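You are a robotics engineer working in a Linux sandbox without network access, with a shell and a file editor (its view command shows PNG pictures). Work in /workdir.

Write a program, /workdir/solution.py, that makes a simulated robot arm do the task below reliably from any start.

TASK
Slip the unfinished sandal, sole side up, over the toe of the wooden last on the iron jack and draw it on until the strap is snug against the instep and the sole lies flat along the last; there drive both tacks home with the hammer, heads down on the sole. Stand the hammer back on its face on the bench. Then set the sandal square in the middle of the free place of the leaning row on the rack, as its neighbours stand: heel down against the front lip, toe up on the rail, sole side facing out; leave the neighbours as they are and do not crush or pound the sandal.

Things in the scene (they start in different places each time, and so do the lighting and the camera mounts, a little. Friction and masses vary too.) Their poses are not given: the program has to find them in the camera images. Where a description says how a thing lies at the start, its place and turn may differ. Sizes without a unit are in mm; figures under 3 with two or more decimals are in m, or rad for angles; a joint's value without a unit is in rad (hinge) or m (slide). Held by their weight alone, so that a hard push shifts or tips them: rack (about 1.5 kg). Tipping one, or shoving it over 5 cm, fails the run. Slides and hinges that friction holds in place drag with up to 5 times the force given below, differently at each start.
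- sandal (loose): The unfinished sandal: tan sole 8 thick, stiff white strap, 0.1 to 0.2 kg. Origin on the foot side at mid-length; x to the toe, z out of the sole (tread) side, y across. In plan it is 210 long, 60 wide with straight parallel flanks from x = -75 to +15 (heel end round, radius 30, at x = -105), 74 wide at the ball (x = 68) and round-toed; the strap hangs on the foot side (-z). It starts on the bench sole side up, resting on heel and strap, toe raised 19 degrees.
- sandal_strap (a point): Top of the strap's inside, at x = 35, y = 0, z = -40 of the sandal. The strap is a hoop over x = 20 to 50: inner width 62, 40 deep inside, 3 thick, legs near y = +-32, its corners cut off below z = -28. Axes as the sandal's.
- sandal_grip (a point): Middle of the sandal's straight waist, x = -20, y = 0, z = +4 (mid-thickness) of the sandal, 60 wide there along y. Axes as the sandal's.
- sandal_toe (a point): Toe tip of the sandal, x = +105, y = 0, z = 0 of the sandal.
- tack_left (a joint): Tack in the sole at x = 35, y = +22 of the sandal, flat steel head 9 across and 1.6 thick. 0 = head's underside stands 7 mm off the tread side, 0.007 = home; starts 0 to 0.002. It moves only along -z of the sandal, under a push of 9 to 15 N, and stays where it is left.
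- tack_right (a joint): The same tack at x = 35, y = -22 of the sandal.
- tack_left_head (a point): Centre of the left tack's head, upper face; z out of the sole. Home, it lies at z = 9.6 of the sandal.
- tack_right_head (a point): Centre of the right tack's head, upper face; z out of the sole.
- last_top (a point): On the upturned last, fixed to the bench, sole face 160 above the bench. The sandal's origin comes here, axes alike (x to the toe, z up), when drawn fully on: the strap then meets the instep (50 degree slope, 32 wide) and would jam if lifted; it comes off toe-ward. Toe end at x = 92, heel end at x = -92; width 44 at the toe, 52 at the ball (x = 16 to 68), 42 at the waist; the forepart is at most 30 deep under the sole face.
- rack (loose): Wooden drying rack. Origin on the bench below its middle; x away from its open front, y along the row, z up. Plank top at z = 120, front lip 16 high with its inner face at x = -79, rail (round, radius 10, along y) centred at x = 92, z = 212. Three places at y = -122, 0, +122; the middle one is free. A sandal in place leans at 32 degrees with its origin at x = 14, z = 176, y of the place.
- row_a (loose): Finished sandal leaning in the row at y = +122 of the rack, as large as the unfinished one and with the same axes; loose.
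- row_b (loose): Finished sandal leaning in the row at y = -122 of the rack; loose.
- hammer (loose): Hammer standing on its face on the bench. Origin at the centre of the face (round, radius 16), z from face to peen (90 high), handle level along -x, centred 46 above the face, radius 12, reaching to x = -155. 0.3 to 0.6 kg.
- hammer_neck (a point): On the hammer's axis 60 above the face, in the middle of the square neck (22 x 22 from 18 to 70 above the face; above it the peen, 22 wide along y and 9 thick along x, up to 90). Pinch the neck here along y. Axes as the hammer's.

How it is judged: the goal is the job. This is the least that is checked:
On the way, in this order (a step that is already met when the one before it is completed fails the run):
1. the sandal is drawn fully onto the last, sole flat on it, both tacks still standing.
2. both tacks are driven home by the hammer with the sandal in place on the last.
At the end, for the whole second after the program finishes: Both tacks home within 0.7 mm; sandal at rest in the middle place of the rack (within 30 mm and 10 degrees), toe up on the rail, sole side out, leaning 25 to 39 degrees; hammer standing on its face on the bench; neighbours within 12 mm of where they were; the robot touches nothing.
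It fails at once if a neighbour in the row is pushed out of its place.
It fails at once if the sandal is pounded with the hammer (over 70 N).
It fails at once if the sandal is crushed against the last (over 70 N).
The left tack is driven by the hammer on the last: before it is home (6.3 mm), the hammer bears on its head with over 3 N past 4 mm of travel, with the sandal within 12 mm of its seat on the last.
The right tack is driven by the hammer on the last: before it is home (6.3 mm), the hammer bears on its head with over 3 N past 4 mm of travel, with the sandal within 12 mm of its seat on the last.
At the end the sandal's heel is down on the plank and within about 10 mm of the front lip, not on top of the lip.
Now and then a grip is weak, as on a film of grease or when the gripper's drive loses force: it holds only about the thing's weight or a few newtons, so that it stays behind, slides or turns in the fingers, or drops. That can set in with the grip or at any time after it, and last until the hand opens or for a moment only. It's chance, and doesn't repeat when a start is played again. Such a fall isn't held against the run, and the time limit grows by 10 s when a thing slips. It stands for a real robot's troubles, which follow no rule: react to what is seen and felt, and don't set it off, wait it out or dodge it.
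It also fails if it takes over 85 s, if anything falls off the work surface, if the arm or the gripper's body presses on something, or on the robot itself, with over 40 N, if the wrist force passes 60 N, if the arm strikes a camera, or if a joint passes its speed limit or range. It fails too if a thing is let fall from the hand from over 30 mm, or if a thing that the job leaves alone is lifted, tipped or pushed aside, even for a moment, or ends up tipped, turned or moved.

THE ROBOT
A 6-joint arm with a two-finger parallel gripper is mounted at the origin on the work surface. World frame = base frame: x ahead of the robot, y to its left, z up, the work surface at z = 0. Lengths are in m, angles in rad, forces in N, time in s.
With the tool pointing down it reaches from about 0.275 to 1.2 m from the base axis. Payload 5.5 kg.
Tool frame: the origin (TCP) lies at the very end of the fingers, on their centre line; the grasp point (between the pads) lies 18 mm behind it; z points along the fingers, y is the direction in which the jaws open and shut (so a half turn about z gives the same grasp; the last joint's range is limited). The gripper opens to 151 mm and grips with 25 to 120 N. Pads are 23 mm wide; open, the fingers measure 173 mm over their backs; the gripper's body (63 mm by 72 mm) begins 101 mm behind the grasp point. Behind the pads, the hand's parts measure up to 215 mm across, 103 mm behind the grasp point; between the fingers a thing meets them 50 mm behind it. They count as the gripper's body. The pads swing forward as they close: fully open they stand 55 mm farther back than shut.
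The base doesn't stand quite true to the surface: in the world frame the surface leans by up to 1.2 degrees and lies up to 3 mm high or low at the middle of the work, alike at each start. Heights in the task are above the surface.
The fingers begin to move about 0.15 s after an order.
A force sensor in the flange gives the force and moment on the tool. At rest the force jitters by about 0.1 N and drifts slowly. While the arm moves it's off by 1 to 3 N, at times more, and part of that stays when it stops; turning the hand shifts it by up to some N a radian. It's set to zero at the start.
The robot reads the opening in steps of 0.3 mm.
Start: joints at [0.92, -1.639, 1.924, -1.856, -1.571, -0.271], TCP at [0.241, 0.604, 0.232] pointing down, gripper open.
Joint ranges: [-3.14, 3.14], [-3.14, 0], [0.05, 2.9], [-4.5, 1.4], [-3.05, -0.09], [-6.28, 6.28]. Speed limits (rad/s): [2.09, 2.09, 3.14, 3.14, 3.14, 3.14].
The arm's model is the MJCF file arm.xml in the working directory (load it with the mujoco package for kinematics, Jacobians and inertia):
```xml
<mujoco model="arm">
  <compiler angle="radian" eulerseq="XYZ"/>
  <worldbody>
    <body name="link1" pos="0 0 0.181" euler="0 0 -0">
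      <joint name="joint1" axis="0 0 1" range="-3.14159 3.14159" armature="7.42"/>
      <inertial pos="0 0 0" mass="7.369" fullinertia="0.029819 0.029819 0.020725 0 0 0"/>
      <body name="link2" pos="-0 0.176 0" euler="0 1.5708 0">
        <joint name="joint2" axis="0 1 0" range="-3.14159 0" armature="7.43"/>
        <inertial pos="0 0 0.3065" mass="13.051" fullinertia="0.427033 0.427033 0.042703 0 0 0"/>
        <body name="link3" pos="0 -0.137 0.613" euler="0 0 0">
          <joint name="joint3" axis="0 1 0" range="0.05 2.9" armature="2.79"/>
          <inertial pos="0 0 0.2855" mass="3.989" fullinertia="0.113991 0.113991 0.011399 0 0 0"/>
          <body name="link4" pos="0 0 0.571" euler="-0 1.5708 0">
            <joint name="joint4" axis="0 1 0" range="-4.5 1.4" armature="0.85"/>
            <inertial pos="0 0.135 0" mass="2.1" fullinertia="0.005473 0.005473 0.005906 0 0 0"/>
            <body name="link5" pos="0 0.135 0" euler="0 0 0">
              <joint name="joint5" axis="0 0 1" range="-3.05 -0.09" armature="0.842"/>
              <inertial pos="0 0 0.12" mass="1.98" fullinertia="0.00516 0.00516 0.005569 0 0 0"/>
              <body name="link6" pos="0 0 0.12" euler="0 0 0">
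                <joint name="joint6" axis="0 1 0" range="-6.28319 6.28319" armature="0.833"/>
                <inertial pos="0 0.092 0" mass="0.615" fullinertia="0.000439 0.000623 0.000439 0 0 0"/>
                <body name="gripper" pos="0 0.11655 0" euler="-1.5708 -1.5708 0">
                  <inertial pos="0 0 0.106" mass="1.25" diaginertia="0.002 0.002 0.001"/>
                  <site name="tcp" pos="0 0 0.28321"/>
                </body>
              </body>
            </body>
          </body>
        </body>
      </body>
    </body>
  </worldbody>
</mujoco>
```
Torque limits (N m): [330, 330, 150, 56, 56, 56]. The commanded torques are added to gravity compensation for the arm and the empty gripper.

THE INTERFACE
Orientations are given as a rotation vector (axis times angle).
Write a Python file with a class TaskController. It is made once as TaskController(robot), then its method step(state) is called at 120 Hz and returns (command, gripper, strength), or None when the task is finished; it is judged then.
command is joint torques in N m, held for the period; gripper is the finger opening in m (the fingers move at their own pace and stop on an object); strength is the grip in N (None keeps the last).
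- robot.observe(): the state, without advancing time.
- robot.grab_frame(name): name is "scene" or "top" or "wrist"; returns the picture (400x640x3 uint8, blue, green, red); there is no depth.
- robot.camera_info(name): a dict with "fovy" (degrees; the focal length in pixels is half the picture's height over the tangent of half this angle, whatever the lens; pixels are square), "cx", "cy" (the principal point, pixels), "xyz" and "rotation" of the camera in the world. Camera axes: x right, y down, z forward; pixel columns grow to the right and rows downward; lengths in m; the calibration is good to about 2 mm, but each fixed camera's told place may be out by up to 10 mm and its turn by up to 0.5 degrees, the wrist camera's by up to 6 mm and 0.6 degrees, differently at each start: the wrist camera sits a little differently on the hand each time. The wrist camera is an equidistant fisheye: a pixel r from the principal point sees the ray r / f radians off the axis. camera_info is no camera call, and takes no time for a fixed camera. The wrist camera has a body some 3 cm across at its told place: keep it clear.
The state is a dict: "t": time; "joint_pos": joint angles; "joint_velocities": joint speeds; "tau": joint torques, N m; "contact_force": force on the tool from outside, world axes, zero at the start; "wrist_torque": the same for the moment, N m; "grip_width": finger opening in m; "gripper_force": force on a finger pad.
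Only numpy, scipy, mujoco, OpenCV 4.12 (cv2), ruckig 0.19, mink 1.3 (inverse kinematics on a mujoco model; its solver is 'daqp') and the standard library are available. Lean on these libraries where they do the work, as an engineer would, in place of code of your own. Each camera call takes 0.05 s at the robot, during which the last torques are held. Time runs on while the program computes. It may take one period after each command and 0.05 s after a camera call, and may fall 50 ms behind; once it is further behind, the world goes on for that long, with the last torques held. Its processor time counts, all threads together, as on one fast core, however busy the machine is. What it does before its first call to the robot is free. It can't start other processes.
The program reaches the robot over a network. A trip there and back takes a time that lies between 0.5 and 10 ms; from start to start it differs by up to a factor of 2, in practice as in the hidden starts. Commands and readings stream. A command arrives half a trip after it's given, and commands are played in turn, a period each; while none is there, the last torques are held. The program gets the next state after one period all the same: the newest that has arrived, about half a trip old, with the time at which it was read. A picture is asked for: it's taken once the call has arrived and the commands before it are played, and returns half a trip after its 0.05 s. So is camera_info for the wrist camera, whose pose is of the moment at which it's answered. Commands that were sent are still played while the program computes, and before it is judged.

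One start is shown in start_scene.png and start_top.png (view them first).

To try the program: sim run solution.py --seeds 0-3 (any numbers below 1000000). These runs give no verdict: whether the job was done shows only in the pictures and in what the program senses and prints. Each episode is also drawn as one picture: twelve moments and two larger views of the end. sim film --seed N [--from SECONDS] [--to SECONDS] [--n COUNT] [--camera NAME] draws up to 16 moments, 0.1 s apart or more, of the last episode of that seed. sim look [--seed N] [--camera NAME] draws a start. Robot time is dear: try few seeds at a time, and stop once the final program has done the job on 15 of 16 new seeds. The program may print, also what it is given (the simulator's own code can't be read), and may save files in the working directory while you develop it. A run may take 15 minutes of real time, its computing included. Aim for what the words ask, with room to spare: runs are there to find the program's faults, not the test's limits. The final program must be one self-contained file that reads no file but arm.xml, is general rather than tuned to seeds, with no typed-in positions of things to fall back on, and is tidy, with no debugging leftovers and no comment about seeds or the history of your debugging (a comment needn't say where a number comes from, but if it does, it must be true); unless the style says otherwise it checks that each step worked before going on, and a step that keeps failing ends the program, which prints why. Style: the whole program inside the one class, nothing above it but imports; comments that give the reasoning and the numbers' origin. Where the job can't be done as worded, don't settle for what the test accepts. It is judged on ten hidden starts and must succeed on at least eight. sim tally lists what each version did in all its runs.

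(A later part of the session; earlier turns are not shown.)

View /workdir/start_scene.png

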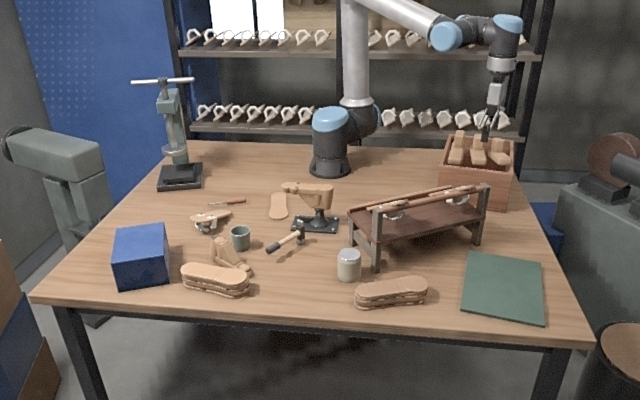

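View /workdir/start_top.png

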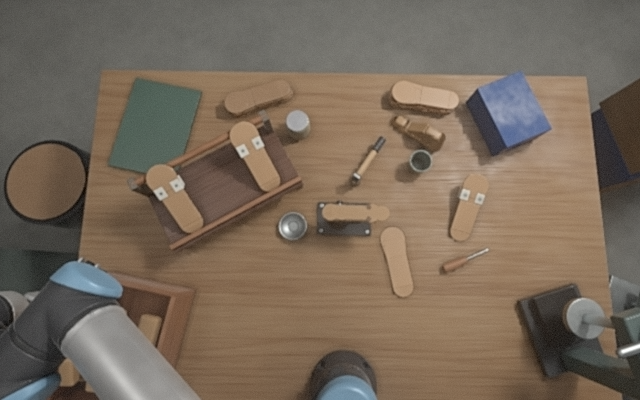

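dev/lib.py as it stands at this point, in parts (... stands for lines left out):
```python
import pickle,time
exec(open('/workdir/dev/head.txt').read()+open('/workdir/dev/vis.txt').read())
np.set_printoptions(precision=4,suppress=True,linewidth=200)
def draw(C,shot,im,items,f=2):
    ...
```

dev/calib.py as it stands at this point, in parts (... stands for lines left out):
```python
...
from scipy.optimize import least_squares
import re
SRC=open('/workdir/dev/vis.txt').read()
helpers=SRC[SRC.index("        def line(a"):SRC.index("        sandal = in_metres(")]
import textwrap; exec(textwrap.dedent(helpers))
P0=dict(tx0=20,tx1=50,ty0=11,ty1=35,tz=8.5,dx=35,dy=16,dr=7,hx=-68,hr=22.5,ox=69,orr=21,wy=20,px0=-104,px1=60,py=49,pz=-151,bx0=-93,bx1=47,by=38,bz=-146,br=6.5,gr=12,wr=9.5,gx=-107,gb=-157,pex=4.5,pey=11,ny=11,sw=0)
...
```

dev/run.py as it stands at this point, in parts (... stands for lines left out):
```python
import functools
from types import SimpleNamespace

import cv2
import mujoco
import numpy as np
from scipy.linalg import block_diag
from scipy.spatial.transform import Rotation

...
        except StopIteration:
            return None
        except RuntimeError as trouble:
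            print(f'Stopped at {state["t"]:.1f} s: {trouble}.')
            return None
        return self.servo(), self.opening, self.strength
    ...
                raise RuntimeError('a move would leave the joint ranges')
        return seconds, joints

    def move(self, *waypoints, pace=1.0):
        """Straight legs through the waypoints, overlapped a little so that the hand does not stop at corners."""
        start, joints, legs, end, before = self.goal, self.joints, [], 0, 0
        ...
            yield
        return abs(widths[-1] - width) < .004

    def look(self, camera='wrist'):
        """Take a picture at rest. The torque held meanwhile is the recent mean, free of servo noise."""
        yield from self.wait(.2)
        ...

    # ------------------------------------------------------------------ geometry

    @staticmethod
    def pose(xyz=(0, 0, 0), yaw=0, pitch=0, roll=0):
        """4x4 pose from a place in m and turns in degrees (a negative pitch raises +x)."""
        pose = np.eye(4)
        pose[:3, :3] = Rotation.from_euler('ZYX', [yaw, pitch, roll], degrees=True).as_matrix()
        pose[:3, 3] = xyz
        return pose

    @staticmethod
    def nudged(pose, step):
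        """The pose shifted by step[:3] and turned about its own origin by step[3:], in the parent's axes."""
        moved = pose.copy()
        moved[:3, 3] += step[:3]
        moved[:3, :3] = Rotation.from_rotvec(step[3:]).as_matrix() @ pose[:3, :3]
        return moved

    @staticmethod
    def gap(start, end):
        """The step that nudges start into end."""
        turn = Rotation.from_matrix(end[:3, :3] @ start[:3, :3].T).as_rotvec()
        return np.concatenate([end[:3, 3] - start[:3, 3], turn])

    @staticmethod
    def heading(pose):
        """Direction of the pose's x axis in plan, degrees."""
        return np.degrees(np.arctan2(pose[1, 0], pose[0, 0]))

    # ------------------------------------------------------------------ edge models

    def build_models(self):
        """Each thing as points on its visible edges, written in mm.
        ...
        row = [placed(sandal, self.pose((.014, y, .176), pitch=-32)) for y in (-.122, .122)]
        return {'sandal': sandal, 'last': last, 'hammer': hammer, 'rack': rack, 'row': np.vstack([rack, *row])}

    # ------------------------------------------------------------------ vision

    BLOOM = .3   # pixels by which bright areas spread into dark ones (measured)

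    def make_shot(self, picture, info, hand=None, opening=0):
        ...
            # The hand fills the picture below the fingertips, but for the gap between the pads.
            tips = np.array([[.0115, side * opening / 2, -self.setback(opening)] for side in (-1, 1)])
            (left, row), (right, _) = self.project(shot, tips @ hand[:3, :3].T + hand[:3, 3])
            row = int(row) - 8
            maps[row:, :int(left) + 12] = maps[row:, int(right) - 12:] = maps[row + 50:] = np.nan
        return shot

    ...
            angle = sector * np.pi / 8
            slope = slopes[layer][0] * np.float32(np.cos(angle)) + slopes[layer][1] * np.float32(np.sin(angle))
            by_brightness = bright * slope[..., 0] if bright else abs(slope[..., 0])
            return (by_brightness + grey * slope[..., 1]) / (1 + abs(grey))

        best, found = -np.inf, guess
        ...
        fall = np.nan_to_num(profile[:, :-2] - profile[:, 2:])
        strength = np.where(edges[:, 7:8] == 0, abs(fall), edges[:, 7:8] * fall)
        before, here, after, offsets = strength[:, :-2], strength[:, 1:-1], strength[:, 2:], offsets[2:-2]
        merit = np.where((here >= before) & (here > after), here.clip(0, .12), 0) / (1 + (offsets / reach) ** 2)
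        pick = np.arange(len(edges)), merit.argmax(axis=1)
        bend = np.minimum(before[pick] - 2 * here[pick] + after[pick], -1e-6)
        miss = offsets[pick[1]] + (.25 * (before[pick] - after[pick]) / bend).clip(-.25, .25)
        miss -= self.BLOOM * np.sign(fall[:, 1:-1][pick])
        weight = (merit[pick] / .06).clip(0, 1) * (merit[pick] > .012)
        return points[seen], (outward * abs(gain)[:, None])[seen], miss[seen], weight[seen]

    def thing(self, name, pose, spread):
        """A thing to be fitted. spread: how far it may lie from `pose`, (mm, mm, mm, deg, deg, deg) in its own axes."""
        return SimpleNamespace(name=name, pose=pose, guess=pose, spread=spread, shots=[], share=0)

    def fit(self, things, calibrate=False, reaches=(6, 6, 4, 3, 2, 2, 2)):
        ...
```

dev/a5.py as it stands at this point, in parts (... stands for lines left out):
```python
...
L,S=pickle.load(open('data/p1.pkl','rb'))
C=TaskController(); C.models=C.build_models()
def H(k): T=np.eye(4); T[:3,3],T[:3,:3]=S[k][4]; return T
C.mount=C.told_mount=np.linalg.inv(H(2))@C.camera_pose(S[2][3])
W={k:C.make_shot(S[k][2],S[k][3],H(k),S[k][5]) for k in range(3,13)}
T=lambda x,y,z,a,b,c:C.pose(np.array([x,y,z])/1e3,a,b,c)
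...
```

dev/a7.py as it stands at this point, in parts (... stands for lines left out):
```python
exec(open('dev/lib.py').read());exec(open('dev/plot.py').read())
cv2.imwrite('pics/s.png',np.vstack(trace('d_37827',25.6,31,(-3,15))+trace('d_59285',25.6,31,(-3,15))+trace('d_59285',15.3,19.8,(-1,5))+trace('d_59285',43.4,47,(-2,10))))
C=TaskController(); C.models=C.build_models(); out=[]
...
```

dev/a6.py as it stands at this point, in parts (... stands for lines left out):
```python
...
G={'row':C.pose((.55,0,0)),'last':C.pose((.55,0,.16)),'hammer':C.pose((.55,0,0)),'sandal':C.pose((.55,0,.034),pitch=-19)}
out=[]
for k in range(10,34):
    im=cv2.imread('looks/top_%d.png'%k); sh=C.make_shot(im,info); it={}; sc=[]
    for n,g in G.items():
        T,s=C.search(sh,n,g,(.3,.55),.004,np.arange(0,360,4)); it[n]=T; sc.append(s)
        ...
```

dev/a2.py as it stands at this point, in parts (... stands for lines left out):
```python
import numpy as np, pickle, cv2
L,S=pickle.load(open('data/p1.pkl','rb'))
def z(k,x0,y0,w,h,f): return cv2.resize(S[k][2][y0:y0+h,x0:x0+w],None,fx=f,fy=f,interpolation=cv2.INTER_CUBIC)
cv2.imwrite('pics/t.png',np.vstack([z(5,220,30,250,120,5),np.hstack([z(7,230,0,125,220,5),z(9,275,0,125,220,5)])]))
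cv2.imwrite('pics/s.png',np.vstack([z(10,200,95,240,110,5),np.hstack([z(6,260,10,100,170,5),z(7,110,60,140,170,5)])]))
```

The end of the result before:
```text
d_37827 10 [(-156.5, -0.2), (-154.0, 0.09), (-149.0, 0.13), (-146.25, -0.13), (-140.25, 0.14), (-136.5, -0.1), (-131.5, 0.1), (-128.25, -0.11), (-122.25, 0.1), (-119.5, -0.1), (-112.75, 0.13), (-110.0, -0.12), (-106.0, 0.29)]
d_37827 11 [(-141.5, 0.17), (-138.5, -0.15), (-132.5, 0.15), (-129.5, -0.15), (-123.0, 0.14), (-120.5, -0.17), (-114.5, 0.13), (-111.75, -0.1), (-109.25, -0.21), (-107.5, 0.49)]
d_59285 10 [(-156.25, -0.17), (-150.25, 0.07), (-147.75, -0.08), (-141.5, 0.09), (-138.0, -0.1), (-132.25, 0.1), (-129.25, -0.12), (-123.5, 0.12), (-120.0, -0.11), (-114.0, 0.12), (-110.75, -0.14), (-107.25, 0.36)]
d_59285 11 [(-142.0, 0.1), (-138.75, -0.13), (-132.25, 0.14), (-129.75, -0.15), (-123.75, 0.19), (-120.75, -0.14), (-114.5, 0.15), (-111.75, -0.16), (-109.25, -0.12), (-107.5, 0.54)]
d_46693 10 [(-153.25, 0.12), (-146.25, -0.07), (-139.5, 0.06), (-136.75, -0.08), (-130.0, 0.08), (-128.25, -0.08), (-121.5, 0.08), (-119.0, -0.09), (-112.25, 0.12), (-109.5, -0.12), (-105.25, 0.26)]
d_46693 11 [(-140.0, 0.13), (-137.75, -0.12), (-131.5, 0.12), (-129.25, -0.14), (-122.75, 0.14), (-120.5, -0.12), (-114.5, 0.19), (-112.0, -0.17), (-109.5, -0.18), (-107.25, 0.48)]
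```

```bash
cd /workdir; python3 - <<'E'
s=open('dev/vis.txt').read()
a=s.index("        sandal = in_metres("); b=s.index("    # ------------------------------------------------------------------ vision")
s=s[:a]+'''        # Glare can make the bench brighter than the sole, so wooden and leather outlines take either sign.
        sandal = in_metres(
            arc(-75, 0, 8, 30, 90, 270, 0, pitch=8) + flanks(-75, 15, 30, 8, 0, pitch=8)
            + arc(68, 0, 8, 37, -100, 100, 0, pitch=6)
            + rectangle(20, 50, 11, 34.3, 9.5, 1, 1, 4) + rectangle(20, 50, -34.3, -11, 9.5, 1, 1, 4))
        last = in_metres(
            arc(35, 16, 1, 7, 0, 360, -1, 0, 3) + arc(35, -16, 1, 7, 0, 360, -1, 0, 3)
            + arc(-68, 0, 1, 22, 80, 280, 0) + arc(69.5, 0, 1, 20, -95, 95, 0)
            + rectangle(-110, 58, -51, 51, -155.5, -1, 1, 9)
            + [p for x in (-95, 44) for y in (-38.4, 38.4) for p in arc(x, y, -140.5, 5.8, 0, 360, 1, 0, 6)])
        hammer = in_metres(
            flanks(-152, -110, 0, 46, -1, 1, 11.8, 4) + flanks(-100, -20, 0, 46, 1, 0, 7.8, 12)
            + line((-105, -6, 55), (-105, 6, 55), -1, 1, pitch=2) + line((-156, 7, 50), (-156, -7, 50), -1, 1, pitch=3)
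            + rectangle(-3.5, 3.5, -10.2, 10.2, 90, 0, 1, 3, 1))
        # In the hand the head and the butt are hidden; the light rings on the grip give the distance instead.
        rings = in_metres([p for x in range(-111, -148, -9) for side in (-1, 1)
                           for p in line((x + 1.4 * side, -4 * side, 57.5), (x + 1.4 * side, 4 * side, 57.5), 1, pitch=2)])
        rack = in_metres(
            line((-79, -80, 136), (-79, 80, 136), 1, pitch=8) + line((-92, 190, 136), (-92, -190, 136), 0, pitch=16)
            + line((92, 75, 212), (92, -75, 212), 0, 0, 10, 10) + line((92, -75, 212), (92, 75, 212), 0, 0, 10, 10))
        row = [placed(sandal, self.in_row(y)) for y in (-.122, .122)]
        return {'sandal': sandal, 'held sandal': sandal, 'last': last, 'hammer': hammer,
                'held hammer': np.vstack([hammer[hammer[:, 0] < -.015], rings]),
                'rack': rack, 'row': np.vstack([rack, *row]), 'pot': in_metres(arc(0, 0, 78, 31, 0, 360, 0, 1))}

'''+s[b:]
s=s.replace("BLOOM = .3 ","BLOOM = .25")
s=s.replace("return (by_brightness + grey * slope[..., 1]) / (1 + abs(grey))","return .4 * by_brightness + .8 * grey * slope[..., 1] if grey else .8 * by_brightness")
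s=s.replace('''        merit = np.where((here >= before) & (here > after), here.clip(0, .12), 0) / (1 + (offsets / reach) ** 2)
''','''        peaks = np.where((here >= before) & (here > after) & (here > .012), here, 0)
        merit = peaks / (peaks + .1) / (1 + .5 * (offsets / reach) ** 2)
''').replace("        weight = (merit[pick] / .06).clip(0, 1) * (merit[pick] > .012)\n","        weight = (peaks[pick] / .06).clip(0, 1)\n")
s=s.replace('''            row = int(row) - 8
            maps[row:, :int(left) + 12] = maps[row:, int(right) - 12:] = maps[row + 50:] = np.nan''','''            row, left, right = int(row) - 4, int(left) + 12, int(right) - 12
            maps[row:, :left] = maps[row:, right:] = maps[row + 46:] = np.nan''')
s=s.replace('''    # ------------------------------------------------------------------ edge models
''','''    @staticmethod
    def tilt(pose):
        """Angle between the pose's z axis and its parent's, degrees."""
        return np.degrees(np.arccos(min(pose[2, 2], 1)))

    @staticmethod
    def raised(pose, height=0, at_least=-np.inf):
        pose = pose.copy()
        pose[2, 3] = max(pose[2, 3] + height, at_least)
        return pose

    def level_on(self, base, pose, height=0):
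        """The pose with its place and heading kept, but level with `base` and `height` above it."""
        local = inv(base) @ pose
        return base @ self.pose((*local[:2, 3], height), self.heading(local))

    def in_row(self, y=0):
        """A sandal in its place, in the rack's frame."""
        return self.pose((.014, y, .176), pitch=-32)

    # ------------------------------------------------------------------ edge models
''')
s=s.replace("np.linalg.inv(","inv(")
s+='''
    def match(self, shot, name, guess, spread, span=.03, turn=8):
        """Search near a guess in a wrist shot, then fit."""
        pose, score = self.search(shot, name, guess, (span, span), .002, np.arange(-turn, turn + 1, 2))
        thing = self.thing(name, pose, spread, [shot])
        self.fit([thing])
        return thing

    def blank(self, shot, outline):
        """Hide the inside of a convex outline (world points) from later searches."""
        cv2.fillConvexPoly(shot.maps, cv2.convexHull(self.project(shot, outline).astype(np.int32)), (np.nan, np.nan))

    def blank_neighbours(self, shot, rack):
        for y in (-.122, .122):
            pose = rack @ self.in_row(y)
            self.blank(shot, self.models['sandal'][:, :3] * [1, 1.3, 1] @ pose[:3, :3].T + pose[:3, 3])

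    def search_bench(self, shot, name, height, pitch=0, turns=range(0, 360, 4)):
        """Search a top shot over all of the bench that the arm can work on."""
        return self.search(shot, name, self.pose((.57, 0, height), pitch=pitch), (.3, .58), .004, turns)
'''
s=s.replace("def thing(self, name, pose, spread):","def thing(self, name, pose, spread, shots):").replace("shots=[], share=0","shots=shots, share=0")
open('dev/vis.txt','w').write(s)

s=open('dev/head.txt').read()
s=s.replace("import functools\n","import collections\nimport functools\nimport itertools\n").replace("from scipy.linalg","from numpy.linalg import inv\nfrom scipy.linalg")
open('dev/head.txt','w').write(s)

s=open('dev/mot.txt').read()
a=s.index("    def move(self"); b=s.index("    def look(self")
s=s[:a]+'''    def hand_empty(self):
        """Whether the fingers have run shut past what they were holding."""
        return self.load is not None and self.state['grip_width'] < self.WIDTHS[self.load] - .01

    def move(self, *waypoints, pace=1.0):
        """Straight legs through the waypoints, overlapped a little so that the hand does not stop at corners.

        If the load is lost on the way, the hand brakes along the path.
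        """
        start, joints, legs, end, before = self.goal, self.joints, [], 0, 0
        for a, b in zip((start, *waypoints), waypoints):
            if np.allclose(a, b, atol=1e-5):
                continue
            seconds, joints = self.duration(a, b, joints, pace)
            begin = end - .35 * min(seconds, before)
            legs.append((begin, seconds, self.gap(a, b)))
            end, before = begin + seconds, seconds
        now, rate = 0, 1
        while now < end and rate > 0:
            if self.hand_empty():
                rate -= self.PERIOD / .3
            now += rate * self.PERIOD
            self.goal = start
            for begin, seconds, step in legs:
                u = min(max((now - begin) / seconds, 0), 1)
                self.goal = self.nudged(self.goal, step * u ** 3 * (10 - 15 * u + 6 * u * u))
            yield
        if self.hand_empty():
            raise self.Mishap(f'the {self.load} is out of the fingers')

    def feel(self, direction, distance, speed, force, give=0):
        """Creep along a direction until that is resisted with `force`; returns whether it was.

        The sensor's bias wanders by many newtons as the hand turns, so it is zeroed here, at rest.
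        With `give`, the hand yields up to that far to side forces above the sensor's 3 N of error.
        """
        yield from self.wait(.08)
        readings = []
        for _ in range(12):
            readings.append(self.state['contact_force'])
            yield
        bias, integral = np.mean(readings, axis=0), self.integral.copy()
        start, aside, travelled, pace = self.goal, np.zeros(3), 0, 0
        while travelled < distance:
            readings.append(self.state['contact_force'])
            felt = np.mean(readings[-5:], axis=0) - bias
            if -felt @ direction > force:
                # Stay where the hand is, not where it was sent, so that the push ends here.
                self.joints, self.speeds = self.state['joint_pos'].copy(), np.zeros(6)
                self.goal, self.integral = self.hand, integral
                return True
            if self.hand_empty():
                raise self.Mishap(f'the {self.load} is out of the fingers')
            side = felt - (felt @ direction) * direction
            aside = np.clip(aside + .001 * self.PERIOD * side * max(0, 1 - 3 / (np.linalg.norm(side) + 1e-9)), -give, give)
            ramp = speed / .12
            pace = min(speed, pace + ramp * self.PERIOD, np.sqrt(2 * ramp * (distance - travelled)))
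            travelled += pace * self.PERIOD
            self.goal = self.nudged(start, np.r_[direction * travelled + aside, 0, 0, 0])
            yield
        return False

    def set_fingers(self, opening):
        self.opening, self.load = opening, None
        deadline = self.state['t'] + 1.5
        while abs(self.state['grip_width'] - opening) > .002:
            if self.state['t'] > deadline:
                raise RuntimeError('the fingers do not move')
            yield

    def grip(self, name, pose):
        """Close on a thing that lies at `pose`.

        The pads swing forward as they squeeze and thump the thing on its support, so they land
        softly and the force is then raised by degrees.
        """
        self.opening, self.strength = 0, 25
        yield from self.wait(.2)
        widths = []
        while len(widths) < 10 or widths[-10] - widths[-1] > .0004:
            widths.append(self.state['grip_width'])
            yield
        for self.strength in np.linspace(25, self.STRENGTHS[name], 24):
            yield
        yield from self.wait(.1)
        if abs(self.state['grip_width'] - self.WIDTHS[name]) > .006:
            yield from self.set_fingers(self.OPENINGS[name])
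            raise self.Mishap(f'the fingers missed the {name}')
        self.load, self.held = name, inv(self.hand) @ pose

'''+s[b:]
open('dev/mot.txt','w').write(s)
E
cat > dev/job.txt <<'E'
    """Draws the sandal onto the last, presses its tacks home with the hammer and sets it in the rack.

    The top camera finds the things roughly; the wrist camera, calibrated on the way, fits edge
    models to them. Every contact is approached slowly under force feedback. The job is one generator
    that yields once per control period. After each step the scene is looked at again, and the next
    step is chosen from what is seen, so a step that went wrong is simply done again.
    Poses are 4x4 matrices; lengths are in m and angles in degrees unless said otherwise.
    """

    WIDTHS = {'sandal': .060, 'hammer': .022}      # across the waist and the neck
    OPENINGS = {'sandal': .074, 'hammer': .040}    # little to spare, since the last and pots may stand close
    STRENGTHS = {'sandal': 55, 'hammer': 90}
    CLEAR_OF_LAST = .2     # a height above the last with the sandal and its tacks on it (0.177)
    CLEAR_OF_RACK = .29    # a height above the toes in the row (0.24)
    TRIES = 4

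    class Mishap(Exception):
        """A step went wrong in a way that doing it again may mend."""

    def __init__(self, robot):
        self.model = mujoco.MjModel.from_xml_path('arm.xml')
        self.model.opt.gravity[:] = 0
        self.model.opt.disableflags |= mujoco.mjtDisableBit.mjDSBL_CONSTRAINT
        self.data = mujoco.MjData(self.model)
        self.models = self.build_models()
        cv2.setNumThreads(1)

        self.robot = robot
        self.cameras = {name: robot.camera_info(name) for name in ('top', 'wrist')}
        self.state = robot.observe()
        self.goal, self.joints = self.hand, self.state['joint_pos'].copy()
        self.speeds, self.integral, self.steady = np.zeros((3, 6))
        self.coasting = False
        self.opening, self.strength = .15, 25
        self.parked = self.raised(self.goal, .08)   # out of the top camera's way
        self.mount = self.told_mount = inv(self.hand) @ self.camera_pose(self.cameras['wrist'])

        self.load = self.held = None                # what is in the hand, and its pose there
        self.sandal = self.hammer = self.last = self.rack = self.bench = None
        self.pots = []
        self.bench_spot = None                      # where the sandal lay: a place known to be free
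        self.standing_tacks = [.022, -.022]         # by their y on the sole
        self.plan = self.job()

    def step(self, state):
        self.state = state
        try:
            next(self.plan)
        except StopIteration:
            return None
        except RuntimeError as trouble:
            print(f'Stopped at {state["t"]:.1f} s: {trouble}.')
            return None
        return self.servo(), self.opening, self.strength

    # ------------------------------------------------------------------ the job

    def job(self):
        yield from self.survey()
        tries = collections.Counter()
        while step := self.next_step():
            tries[step] += 1
            if tries[step] > self.TRIES:
                raise RuntimeError(f'{step.__name__} did not work in {self.TRIES} tries')
            try:
                yield from step()
            except self.Mishap as mishap:
                print(f'{self.state["t"]:.1f} s, {step.__name__}: {mishap}; looking again.')
                yield from self.recover(step == self.drive_tacks)
        print(f'Done at {self.state["t"]:.1f} s.')

    def next_step(self):
        if self.standing_tacks and not self.seated():
            return self.draw_on
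        if self.standing_tacks or self.tilt(inv(self.bench) @ self.hammer) > 6:
            return self.drive_tacks
        return None if self.shelved() else self.shelve

    def seated(self):
        local = inv(self.last) @ self.sandal
        self.note('seated?', local)
        # 3 mm sideways is the most that leaves both tacks (y = 22) over the last (half width 26).
        return (abs(local[:3, 3]) < [.004, .003, .004]).all() and abs(self.heading(local)) < 3 and self.tilt(local) < 4

    def on_last(self):
        """Whether the sandal lies on the last with the toe of the last through its strap, seated or not."""
        local = inv(self.last) @ self.sandal
        return (abs(local[:3, 3] - [.04, 0, 0]) < [.055, .015, .02]).all() and abs(self.heading(local)) < 20

    def shelved(self):
        local = inv(self.rack) @ self.sandal
        heel = local @ [-.105, 0, 0, 1]
        self.note('shelved?', local, heel.round(4))
        return (heel[0] < -.068 and abs(heel[2] - .12) < .008 and abs(local[1, 3]) < .012
                and abs(self.heading(local)) < 5 and self.tilt(inv(self.in_row()) @ local) < 5)

    def survey(self):
        """Find everything from above, then look closely at rack, last and sandal, calibrating the wrist camera."""
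        top = yield from self.look('top')
        rough = {}
        for name, height, pitch in (('row', 0, 0), ('last', .16, 0), ('hammer', 0, 0), ('sandal', .034, -19)):
            rough[name], score = self.search_bench(top, name, height, pitch)
            self.note('top', name, rough[name], score)
            if score < .25:
                raise RuntimeError(f'the {name} is not to be seen from above')
            if name == 'row':
                self.blank_neighbours(top, rough[name])
            yield from self.wait(.04)
        pots = []
        for _ in range(2):   # the cup and the jar
            pots.append(self.search_bench(top, 'pot', 0, turns=[0])[0])
            self.blank(top, self.models['pot'][:, :3] * [1.3, 1.3, 1] + pots[-1][:3, 3])

        # Per view: the point looked at, the hand's turn from the thing's heading, its pitch and roll,
        # and the distance. The last is seen from two sides, so that its plate shows beside it.
        views = (('row', (.01, 0, .18), 0, -8, 0, .36),
                 ('last', (-.01, 0, -.02), 90, -18, 0, .29), ('last', (-.01, 0, -.02), 0, 0, -22, .32),
                 ('sandal', (0, 0, 0), -80, 0, 0, .3), ('sandal', (0, 0, 0), 0, -19, 0, .3))
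        things = {name: self.thing(name, pose, [20, 20, 8, 1.5, 1.5, 10], []) for name, pose in rough.items()}
        via = [self.parked]
        for name, point, turn, pitch, roll, distance in views:
            thing = things[name]
            if name == 'sandal' and thing.shots:
                self.opening = self.OPENINGS['sandal']
            view = self.viewpoint(thing.pose @ [*point, 1], self.heading(thing.pose) + turn, pitch, roll, distance)
            yield from self.move(*via, view)
            via = []
            shot = yield from self.look()
            alone = self.match(shot, name, rough[name], thing.spread, .034)
            self.note('view', alone)
            if alone.share < .4:
                raise RuntimeError(f'the {name} is not where the top camera showed it')
            thing.pose = thing.guess = shot.own_fit = alone.pose
            thing.shots.append(shot)
        self.fit([things['last'], things['sandal']], calibrate=True, reaches=(2, 3, 2, 2, 2))
        self.note('calib', things['last'], things['sandal'], self.mount)
        if min(things['last'].share, things['sandal'].share) < .5:
            raise RuntimeError('the wrist views do not agree with each other')
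        self.last, self.sandal = things['last'].pose, things['sandal'].pose
        self.bench = self.last @ self.pose((0, 0, -.16))
        self.bench_spot = self.sandal

        # The neighbours fix the middle of the free place; the lip and the rail fix the rest.
        self.fit([things['row']])
        rack = self.thing('rack', self.level_on(self.bench, things['row'].pose), [5, .3, 2, .3, .3, 2], things['row'].shots)
        self.fit([rack])
        self.note('rack', things['row'], rack)
        self.rack = rack.pose
        # What only the top camera saw shares the error that it showed at the last.
        error = np.r_[self.last[:2, 3] - rough['last'][:2, 3], 0, 0, 0, 0]
        self.hammer, *self.pots = (self.level_on(self.bench, self.nudged(p, error)) for p in (rough['hammer'], *pots))
        self.note('pots', *self.pots, 'hammer', inv(self.last) @ self.hammer)

    def draw_on(self):
        """Thread the strap over the toe of the last and draw it on until it meets the instep."""
        if self.on_last():
            start = max((inv(self.last) @ self.sandal)[0, 3], .01)
            yield from self.take_sandal()
            yield from self.move(self.over_last(start, .004), pace=.6)
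        else:
            yield from self.take_sandal()
            yield from self.move(self.raised(self.goal, at_least=self.over_last(0, .065)[2, 3]), self.over_last(.1, .05), pace=.8)
            yield from self.check_sandal()
            # At 88 mm the strap (from x = 20) goes down 16 mm beyond the toe (x = 92).
            yield from self.move(self.over_last(.088, .004), pace=.7)
            start = .088
        yield from self.check_sandal()
        yield from self.slide_on(start)
        yield from self.find_sandal(self.last)

    def slide_on(self, start):
        """From `start` toe-ward of the seat, slide the held sandal home and let go."""
        along, up = self.last[:3, 0], self.last[:3, 2]
        # 4 mm up shares the 10 mm of room (strap 40 deep, forepart 30) between sole and strap.
        yield from self.move(self.over_last(start, .004))
        if start > .011 and (yield from self.feel(-along, start - .01, .055, 10, give=.004)):
            yield from self.move(self.over_last(start, .004), pace=.5)
            if start > .05:
                yield from self.lay_down_sandal('the strap caught on the last')
        yield from self.feel(-up, .009, .01, 4)
        # The instep's slope wedges the strap down, which draws the sole flat as it comes snug.
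        snug = yield from self.feel(-along, .017, .014, 8)
        self.note('snug', snug, inv(self.last) @ self.hand @ self.held)
        yield from self.set_fingers(self.OPENINGS['sandal'])
        yield from self.move(self.goal @ self.pose((0, 0, -.03)))

    def drive_tacks(self):
        """Take the hammer, press home the tacks that still stand, and stand it back."""
        yield from self.find_hammer(self.hammer)
        stand = self.level_on(self.bench, self.hammer)
        yield from self.take_hammer()
        yield from self.move(self.raised(self.goal, .015), pace=.7)
        if (yield from self.hammer_slip()) < .004 and self.standing_tacks and self.squeezing():
            seat = self.level_on(self.last, self.sandal)
            turn = self.heading(inv(seat) @ stand)

            def over(x, y, z):
                return self.holding_at(seat @ self.pose((x, y, z), turn))

            # The hammer can slide 40 mm before it leaves the pads, so it is looked at from that far up.
            yield from self.move(self.raised(self.goal, at_least=over(0, 0, .06)[2, 3]), over(-.005, 0, .05), pace=.8)
            slip = yield from self.hammer_slip()
            if slip < .008:
                yield from self.press_tacks(over, slip)
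            yield from self.move(self.raised(self.goal, at_least=over(0, 0, .06)[2, 3]),
                                 self.raised(self.holding_at(stand), .22), self.raised(self.holding_at(stand), .05), pace=.8)
        yield from self.stand_hammer(stand)
        yield from self.find_hammer(stand, travel=False)
        yield from self.find_sandal(self.sandal)

    def press_tacks(self, over, slip):
        """A tack yields to 15 N at most, so a steady push drives it, with no blow to pound the sandal."""
        down = -self.last[:3, 2]

        def face_height():
            return (over(0, 0, 0)[:3, 3] - self.hand[:3, 3]) @ down

        # A touch on the bare sole (8 thick) beside the tacks gives the height that a home tack is judged by.
        yield from self.move(over(-.005, 0, .013 + slip))
        if not (yield from self.feel(down, .01 + 2 * slip, .012, 8)):
            return
        sole = face_height()
        self.note('sole', sole)
        home = []
        for y in self.standing_tacks:
            # Heads stand 8.6 mm off the sole at most and 1.6 when home. The face is centred 2 mm
            # inboard, to keep the push well over the last.
            yield from self.move(self.raised(self.goal, .017), over(.035, y * .9, sole + .018), over(.035, y * .9, sole + .012))
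            for force in (28, 45):
                stopped = yield from self.feel(down, face_height() - sole + .004, .011, force)
                self.note('tack', stopped, face_height() - sole)
                if not stopped or face_height() < sole + .002:
                    break
            if not stopped:   # the hammer gave way in the fingers
                break
            if face_height() < sole + .002:
                home.append(y)
        yield from self.move(self.raised(self.goal, .025))
        # The stops only count if the hammer has not swung off the tacks meanwhile.
        if (yield from self.hammer_slip()) < .012:
            self.standing_tacks = [y for y in self.standing_tacks if y not in home]

    def stand_hammer(self, stand):
        slip = min((yield from self.hammer_slip()), .04)
        if slip < .01:
            yield from self.move(self.raised(self.holding_at(stand), .005 + slip))
        height = self.goal[2, 3] - self.holding_at(stand)[2, 3]
        # 10 N is above the hammer's weight, and pivots it back in the pads if its handle has sunk.
        landed = yield from self.feel(-self.bench[:3, 2], height + .005 + min(slip, .015), .012 if slip < .01 else .025, 10)
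        self.note('stand', landed, inv(stand) @ self.hand @ self.held)
        yield from self.set_fingers(self.OPENINGS['hammer'])
        yield from self.move(self.raised(self.goal, .1))

    def shelve(self):
        """Draw the sandal off the last and lean it in the free place."""
        on_last = self.on_last()
        start = (inv(self.last) @ self.sandal)[0, 3]
        yield from self.take_sandal()
        if on_last:
            # It would jam on the instep if lifted at once, so it rises as it starts toe-ward.
            yield from self.move(self.over_last(start + .006, .002), self.over_last(start + .014, .004))
            caught = yield from self.feel(self.last[:3, 0], .076 - start, .06, 15, give=.004)
            slide, turn = yield from self.check_sandal()
            if caught or slide > .006 or turn > 8 or not self.squeezing():
                yield from self.slide_on((inv(self.last) @ self.hand @ self.held)[0, 3])
                raise self.Mishap('the sandal did not come off the last in a firm grip')

        def lean(x, z, angle):
            """The hand when the heel is x, z from its place on the plank at the lip."""
            return self.holding_at(self.rack @ self.pose((x - .075, 0, z + .12), pitch=-angle) @ self.pose((.105, 0, 0)))

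        # It comes in from the front: straight from above, the strap would land on the rail.
        front = lean(-.07, .13, 26)
        yield from self.move(self.raised(self.goal, at_least=front[2, 3]), front, lean(-.022, .062, 35), pace=.8)
        yield from self.check_sandal()
        # 3 degrees steeper than the row, so that the heel is down before the toe meets the rail.
        yield from self.move(lean(.004, .022, 35), lean(.006, .005, 35), pace=.7)
        # The sandal pivots in the pads under about 3 N, and the rack is light: both touches are
        # gentle, and both end 3 mm past where the pictures put the plank and the lip.
        landed = yield from self.feel(-self.rack[:3, 2], .008, .01, 2.5)
        self.note('plank', landed, inv(self.rack) @ self.hand @ self.held @ self.pose((-.105, 0, 0)))
        yield from self.move(self.raised(self.goal, .001))
        landed = yield from self.feel(-self.rack[:3, 0], .009, .009, 2)
        self.note('lip', landed, inv(self.rack) @ self.hand @ self.held @ self.pose((-.105, 0, 0)))
        heel = self.goal @ self.held @ self.pose((-.105, 0, -.001))
        yield from self.move(self.holding_at(heel @ self.pose(pitch=2.5) @ self.pose((.105, 0, 0))), pace=.6)
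        yield from self.set_fingers(self.OPENINGS['sandal'])
        yield from self.move(self.goal @ self.pose((0, 0, -.05)))
        yield from self.find_sandal(self.rack @ self.in_row())

    def recover(self, hammer_involved):
        """With an empty hand, rise clear and find again what was being handled."""
        self.load = None
        yield from self.move(self.raised(self.goal, .04))
        if hammer_involved:
            yield from self.find_hammer(self.hammer)
        yield from self.find_sandal(self.sandal)

    # ------------------------------------------------------------------ taking and holding

    def holding_at(self, pose):
        """The hand's pose that puts the held thing at `pose`."""
        return pose @ inv(self.held)

    def over_last(self, x, z):
        return self.holding_at(self.last @ self.pose((x, 0, z)))

    def pinch(self, name, point, turn, lean):
        """The hand in a thing's frame, with the grasp point (18 mm behind the fingertips) on `point`."""
        return self.pose(point, turn, lean, 180) @ self.pose((0, 0, .018 + self.setback(self.WIDTHS[name])))

    def crowding(self, path, opening, sandal_on_last):
        """How far the hand comes within 15 mm of the last, the pots and the rack's ends, summed along a path."""
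        def post(pose, start, end, radius, low, high):
            return [*(pose @ [*start, 0, 1])[:2], *(pose @ [*end, 0, 1])[:2], radius, low, high]

        # Obstacles are upright prisms: a segment in plan with a radius, between two heights.
        posts = [post(self.last, (-.07, 0), (.01, 0), .026, 0, .16), post(self.last, (0, 0), (.068, 0), .026, .12, .16)]
        posts += [post(pot, (0, 0), (.001, 0), .034, 0, .085) for pot in self.pots]
        posts += [post(self.rack, (-.09, y), (.1, y), .01, 0, .2) for y in (-.2, .2)]
        if sandal_on_last:
            posts.append(post(self.last, (-.075, 0), (.068, 0), .037, .115, .178))
        posts = np.array(posts)
        # The hand's outline from the fingertips over the links (32 mm wider a side than the gap) to the body.
        half, tip = opening / 2, -self.setback(opening)
        outline = ((.012, half + .011, tip), (.012, half + .011, tip - .02), (.012, half + .014, tip - .04),
                   (.02, half + .032, tip - .057), (.02, half + .032, tip - .075), (.022, half / 2 + .037, -.115),
                   (.032, .036, -.119), (.032, .042, -.15))
        points = np.array([[x * a, y * b, z] for x, y, z in outline for a in (-1, 0, 1) for b in (-1, 1)])
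        places = np.vstack([np.linspace(a[:3, 3], b[:3, 3], 8) for a, b in itertools.pairwise(path)])
        points = places[:, None, None] + (points @ path[0][:3, :3].T)[:, None]
        offset, span = points[..., :2] - posts[:, :2], posts[:, 2:4] - posts[:, :2]
        part = np.clip(np.sum(offset * span, axis=-1) / np.sum(span * span, axis=-1), 0, 1)
        beside = np.linalg.norm(offset - part[..., None] * span, axis=-1) - posts[:, 4]
        beyond = np.maximum(posts[:, 5] - points[..., 2], points[..., 2] - posts[:, 6])
        return np.maximum(0, .015 - np.maximum(beside, beyond).min(axis=(1, 2))).sum()

    def take_sandal(self):
        """Grip the sandal's waist; unless it is on the last, lift it clear and make sure that it came along."""
        def path(x, lean, aside):
            grasp = self.sandal @ self.pinch('sandal', (x, 0, .004), 0, lean)
            near = self.nudged(grasp, np.r_[.045 * self.sandal[:3, 2], 0, 0, 0])
            above = self.nudged(near, np.r_[aside * self.sandal[:3, 1], 0, 0, 0])
            return self.raised(above, at_least=self.CLEAR_OF_LAST - .02), near, grasp

        on_last = self.on_last()
        best = path(-.004, 0, 0)
        if not on_last:
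            # As near the centre of mass (x = 8) as the strap allows, and square on, unless something is in the way.
            options = itertools.product((-.004, -.025, -.045), (0, 15, -15, 30), (0, .03, -.03))
            choice = min(options, key=lambda o: self.crowding(path(*o), self.OPENINGS['sandal'], False)
                         - .2 * o[0] + 1e-4 * abs(o[1]) + .02 * abs(o[2]))
            best = path(*choice)
            self.note('grasp', choice, self.crowding(best, .074, False), self.crowding(path(-.004, 0, 0), .074, False))
        above, near, grasp = best
        yield from self.set_fingers(self.OPENINGS['sandal'])
        yield from self.move(above, near, grasp, pace=.85)
        yield from self.grip('sandal', self.sandal)
        if on_last:
            return
        # 22 mm up and a little toe-ward also clears the rack's lip (16 high).
        yield from self.move(self.nudged(grasp, np.r_[.003 * self.sandal[:2, 0], .022, 0, 0, 0]), pace=.7)
        slip = yield from self.sandal_slip()
        if slip is None or slip[0] > .006 or slip[1] > 8 or not self.squeezing():
            yield from self.feel(np.array([0, 0, -1]), .022, .03, 12)
            yield from self.set_fingers(self.OPENINGS['sandal'])
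            yield from self.move(near, above)
            raise self.Mishap('the sandal slipped as it was lifted')
        yield from self.move(near, above, pace=.8)

    def take_hammer(self):
        """Pinch the neck, high enough to keep the pads off the handle, leaning away from the head's side."""
        def path(lean):
            grasp = self.hammer @ self.pinch('hammer', (.001, 0, .064), 180, lean)
            return self.raised(grasp, .09), grasp

        lean = min((12, 22, 2), key=lambda a: self.crowding(path(a), self.OPENINGS['hammer'], True) + 1e-4 * abs(a - 12))
        self.note('lean', lean, self.crowding(path(lean), .04, True))
        yield from self.set_fingers(self.OPENINGS['hammer'])
        yield from self.move(*path(lean), pace=.8)
        yield from self.grip('hammer', self.hammer)

    def squeezing(self):
        return self.state['gripper_force'] > .5 * self.strength

    def sandal_slip(self):
        """Measure the sandal's pose in the hand; returns how far it has slid and turned, or None if it cannot be seen."""
        shot = yield from self.look()
        pads = self.pose((0, 0, -.018 - self.setback(self.WIDTHS['sandal'])))
        best = self.thing('held sandal', shot.hand @ self.held, [8, 2, 5, 2, 5, 1.5], [shot])
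        self.fit([best])
        # Between flat pads it can only slide, and pivot about the line that joins them.
        for turn in (0, -10, -20, 10, -30):
            if best.share < .75:
                guess = shot.hand @ pads @ self.pose(pitch=turn) @ inv(pads) @ self.held
                best = max(best, self.match(shot, best.name, guess, [8, 3, 8, 3, 8, 2], .024, 0), key=lambda t: t.share)
        self.note('in hand', best, inv(shot.hand @ self.held) @ best.pose)
        if best.share < .6:
            return None
        before, self.held = self.held, inv(shot.hand) @ best.pose
        slide = np.linalg.norm((inv(before) @ pads - inv(self.held) @ pads)[:3, 3])
        return slide, self.tilt(inv(before) @ self.held)

    def check_sandal(self):
        """A small slip is allowed for. After a large one the sandal is laid down, to be gripped afresh."""
        slip = yield from self.sandal_slip()
        if slip is None or slip[1] > 22:
            yield from self.lay_down_sandal('the sandal turned in the fingers')
        return slip

    def lay_down_sandal(self, why):
        """Lay the sandal where it was first found and give up the step."""
        raise NotImplementedError

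    def hammer_slip(self):
        """How far the hammer's grip end has moved in the hand since it was pinched."""
        shot = yield from self.look()
        seen = self.thing('held hammer', shot.hand @ self.held, [6, 2, 6, 1, 1, 1.5], [shot])
        self.fit([seen], reaches=(5, 5, 4, 3, 2, 2, 2))
        shift = (inv(shot.hand @ self.held) @ seen.pose @ [-.12, 0, .046, 1])[:3] - [-.12, 0, .046]
        self.note('hammer in hand', seen, shift.round(4))
        return np.hypot(shift[0], shift[2]) if seen.share > .5 else np.inf

    # ------------------------------------------------------------------ looking for things

    def viewpoint(self, target, yaw, pitch=0, roll=0, distance=.3):
        """The hand that shows `target` in the clear part of the wrist picture, with the fingertips above the last."""
        hand = self.pose((0, 0, 0), yaw, pitch, 180 + roll)
        ray = hand[:3, :3] @ [-.05, 0, 1]
        hand[:3, 3] = target[:3] - hand[:3, :3] @ self.mount[:3, 3] - distance * ray
        short = self.CLEAR_OF_LAST - .01 - self.setback(self.opening) - hand[2, 3]
        hand[:3, 3] += ray / ray[2] * max(short, 0)
        return hand

    def travel(self, target):
        """Move the empty hand, over the last and, on a long way, over the rack."""
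        distance = np.linalg.norm(target[:2, 3] - self.goal[:2, 3])
        past_rack = distance > .15 and any((inv(self.rack) @ p)[1, 3] > -.26 for p in (self.goal, target))
        height = self.CLEAR_OF_RACK if past_rack else min(self.CLEAR_OF_LAST, target[2, 3])
        yield from self.move(self.raised(self.goal, at_least=height), self.raised(target, at_least=height), target)

    def look_from_above(self):
        yield from self.travel(self.parked)
        return (yield from self.look('top'))

    def find_sandal(self, expected):
        """Look for the sandal where it should be; failing that, wherever the top camera shows it."""
        self.opening = self.OPENINGS['sandal']
        if (yield from self.sight_sandal(expected)):
            return
        top = yield from self.look_from_above()
        self.blank_neighbours(top, self.rack)
        # Sole up on the bench, on the last, on the rack's plank, or leaning on the rail.
        finds = []
        for height, pitch in ((.034, -19), (.16, 0), (.154, -19), (.176, -32)):
            finds.append(self.search_bench(top, 'sandal', height, pitch))
            yield from self.wait(.04)
        for pose, score in sorted(finds, key=lambda find: -find[1])[:2]:
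            self.note('from above', pose, score)
            if score > .4 and (yield from self.sight_sandal(pose)):
                return
        raise RuntimeError('the sandal is nowhere to be seen sole side up')

    def sight_sandal(self, guess):
        pitch = np.clip(-np.degrees(np.arcsin(guess[2, 0])), -28, 10)
        yield from self.travel(self.viewpoint(guess @ [.005, 0, 0, 1], self.heading(guess), pitch))
        shot = yield from self.look()
        best = self.match(shot, 'sandal', guess, [10, 10, 4, 2, 3, 5], .02)
        for rise, pitch in ((0, 0), (0, 12), (0, -12), (-.025, 0), (.02, 0)):
            if best.share < .8:
                wider = self.match(shot, 'sandal', self.raised(guess, rise) @ self.pose(pitch=pitch), [10, 10, 15, 8, 10, 5], .08, 16)
                best = max(best, wider, key=lambda thing: thing.share)
                yield from self.wait(.04)
        self.note('sandal', best)
        if best.share > .7:
            self.sandal = best.pose
        return best.share > .7

    def find_hammer(self, expected, travel=True):
        self.opening = self.OPENINGS['hammer']
        if (yield from self.sight_hammer(expected, travel)):
            return
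        top = yield from self.look_from_above()
        if not (yield from self.sight_hammer(self.search_bench(top, 'hammer', 0)[0], True)):
            raise RuntimeError('the hammer is nowhere to be seen on its face')

    def sight_hammer(self, guess, travel):
        upright = self.level_on(self.bench, guess)
        if travel:
            yield from self.travel(self.viewpoint(upright @ [-.06, 0, .06, 1], self.heading(upright) + 180))
        shot = yield from self.look()
        # Set down askew, it may also come to rest on the rim of its face and the butt of its handle, 13 degrees over.
        leaning = upright @ self.pose((-.016, 0, 0), pitch=-13) @ self.pose((.016, 0, 0))
        seen = [self.match(shot, 'hammer', pose, [10, 10, 1, .3, .3, 5], .026) for pose in (upright, leaning)]
        self.note('hammer', *seen)
        best = max(seen, key=lambda thing: thing.share)
        if best.share > .5:
            self.hammer = best.pose
        return best.share > .5

E
python3 - <<'E'
s=open('/workdir/dev/job.txt').read()
s=s.replace('''        raise NotImplementedError
''','''        grasp = self.holding_at(self.bench_spot)
        toe_ward = np.r_[self.bench_spot[:2, 0], 0] / np.linalg.norm(self.bench_spot[:2, 0])
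        # It may hang toe down by its 105 mm. Landing heel-ward drags the toe out ahead and levels it.
        slope = (np.array([0, 0, -.075]) - .03 * toe_ward) / np.hypot(.075, .03)
        start = self.nudged(grasp, np.r_[-.08 * slope, 0, 0, 0])
        clear = self.CLEAR_OF_RACK + (.06 if (inv(self.rack) @ self.goal)[1, 3] > -.2 else 0)
        yield from self.move(self.raised(self.goal, at_least=clear), self.raised(start, at_least=self.CLEAR_OF_RACK), start, pace=.8)
        yield from self.feel(slope, .08, .05, 15)
        yield from self.set_fingers(self.OPENINGS['sandal'])
        yield from self.move(self.goal @ self.pose((0, 0, -.045)))
        self.sandal = self.bench_spot
        raise self.Mishap(why)
''')
open('/workdir/dev/job.txt','w').write(s)
E
cat > dev/a6b.py <<'E'
exec(open('dev/lib.py').read())
cv2.setNumThreads(1)
d=load('d_37827'); info=d['S'][0][2]
C=TaskController(); C.models=C.build_models()
out=[]
for k in range(10,34):
    im=cv2.imread('looks/top_%d.png'%k); sh=C.make_shot(im,info); it=[]; sc=[]
    for n,h,p in (('row', 0, 0), ('last', .16, 0), ('hammer', 0, 0), ('sandal', .034, -19),('pot',0,0),('pot',0,0)):
        T,s=C.search_bench(sh,n,h,p,*([[0]] if n=='pot' else [])); it.append((n,T))
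        if n=='row': C.blank_neighbours(sh,T)
        if n=='pot': C.blank(sh,C.models['pot'][:,:3]*[1.3,1.3,1]+T[:3,3])
        s2=0
        if n in('last','hammer','sandal'):
            sh2=SimpleNamespace(**vars(sh)); sh2.maps=sh.maps.copy(); C.blank(sh2,C.models[n][:,:3]@T[:3,:3].T+T[:3,3]); s2=C.search_bench(sh2,n,h,p)[1]
        sc.append('%.2f/%.2f'%(s,s2))
    print(k,*sc,[round(C.heading(T)) for _,T in it[:4]],[show(np.linalg.inv(it[3][1]@C.pose(pitch=19))@T)[:2].round() for _,T in it[4:]])
    out.append(cv2.resize(draw(C,sh,im,it[1:])[160:620,460:1060],None,fx=.5,fy=.5,interpolation=cv2.INTER_AREA))
cv2.imwrite('pics/t.png',np.vstack([np.hstack(out[i:i+6]) for i in range(0,24,6)]))
E
python3 dev/a6b.py
```

View /workdir/pics/t.png

```text
10 0.79/0.00 0.51/0.28 0.82/0.52 0.86/0.53 1.09/0.00 0.97/0.00 [40, -104, -164, 20] [array([188.,  72.]), array([384., 329.])]
11 0.76/0.00 0.53/0.28 0.83/0.55 0.89/0.51 1.10/0.00 1.07/0.00 [32, -80, 168, -44] [array([-219.,  584.]), array([-58., 239.])]
12 0.80/0.00 0.58/0.29 0.81/0.55 0.74/0.50 1.09/0.00 1.07/0.00 [40, -76, -172, -60] [array([-335.,  508.]), array([-108.,  238.])]
13 0.71/0.00 0.52/0.29 0.84/0.52 0.87/0.51 1.09/0.00 1.03/0.00 [32, -96, -172, -20] [array([101., 296.]), array([ 40., 568.])]
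14 0.78/0.00 0.64/0.30 0.80/0.58 0.82/0.57 1.10/0.00 1.04/0.00 [40, -76, 176, -32] [array([-50., 502.]), array([ 75., 212.])]
15 0.76/0.00 0.60/0.34 0.83/0.48 0.71/0.49 1.10/0.00 0.95/0.00 [36, -80, 176, 4] [array([290., 473.]), array([181., 124.])]
16 0.77/0.00 0.42/0.28 0.80/0.50 0.84/0.53 1.08/0.00 1.04/0.00 [44, -92, 164, -28] [array([-22., 101.]), array([-58., 594.])]
17 0.72/0.00 0.53/0.28 0.79/0.49 0.87/0.47 1.08/0.00 0.96/0.00 [36, -96, 176, -52] [array([-253.,  573.]), array([-41., 286.])]
18 0.75/0.00 0.56/0.30 0.85/0.57 0.87/0.50 1.09/0.00 0.99/0.00 [32, -76, -148, -32] [array([ 43., 286.]), array([-86., 597.])]
19 0.79/0.00 0.53/0.28 0.83/0.49 0.86/0.51 1.10/0.00 1.04/0.00 [32, -88, 164, -16] [array([113., 519.]), array([ 31., 109.])]
20 0.83/0.00 0.63/0.31 0.75/0.55 0.86/0.51 1.08/0.00 1.03/0.00 [36, -80, 160, -52] [array([  2., 354.]), array([-219.,  532.])]
21 0.73/0.00 0.50/0.30 0.80/0.51 0.84/0.49 0.97/0.00 0.96/0.00 [32, -104, 148, -20] [array([153., 247.]), array([ 91., 569.])]
22 0.75/0.00 0.47/0.29 0.80/0.49 0.83/0.53 1.05/0.00 1.04/0.00 [40, -88, 172, 16] [array([182.,  39.]), array([384., 410.])]
23 0.75/0.00 0.50/0.31 0.84/0.51 0.76/0.49 1.09/0.00 1.00/0.00 [32, -108, -156, 0] [array([264., 472.]), array([136., 124.])]
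24 0.69/0.00 0.51/0.30 0.78/0.48 0.84/0.48 1.09/0.00 1.03/0.00 [32, -104, -164, -12] [array([200., 619.]), array([183., 292.])]
25 0.74/0.00 0.42/0.33 0.83/0.46 0.76/0.52 1.04/0.00 0.94/0.00 [32, -96, 156, -8] [array([163., 245.]), array([195., 625.])]
26 0.76/0.00 0.56/0.28 0.85/0.52 0.85/0.52 1.08/0.00 0.98/0.00 [32, -80, -176, 8] [array([347., 456.]), array([227., 122.])]
27 0.74/0.00 0.51/0.28 0.83/0.54 0.86/0.49 1.11/0.00 1.06/0.00 [32, -96, 156, -20] [array([137., 535.]), array([ 66., 194.])]
28 0.75/0.00 0.42/0.36 0.79/0.53 0.75/0.59 1.11/0.00 1.02/0.00 [44, -108, -172, -52] [array([-258.,  501.]), array([-38., 192.])]
29 0.73/0.00 0.51/0.28 0.77/0.49 0.86/0.51 1.07/0.00 1.03/0.00 [40, -84, -156, -36] [array([-101.,  574.]), array([ 26., 236.])]
30 0.82/0.00 0.56/0.30 0.84/0.50 0.86/0.52 1.09/0.00 1.05/0.00 [44, -84, 180, -24] [array([-12., 608.]), array([ 38., 240.])]
31 0.75/0.00 0.55/0.29 0.86/0.56 0.88/0.50 1.11/0.00 1.02/0.00 [40, -80, -172, 20] [array([161., 184.]), array([331., 476.])]
32 0.73/0.00 0.58/0.28 0.78/0.58 0.85/0.48 1.07/0.00 1.06/0.00 [44, -68, -160, -32] [array([ -8., 292.]), array([-143.,  637.])]
33 0.80/0.00 0.56/0.28 0.80/0.52 0.86/0.49 1.07/0.00 0.98/0.00 [28, -84, -156, -36] [array([ 50., 278.]), array([-61., 588.])]
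```

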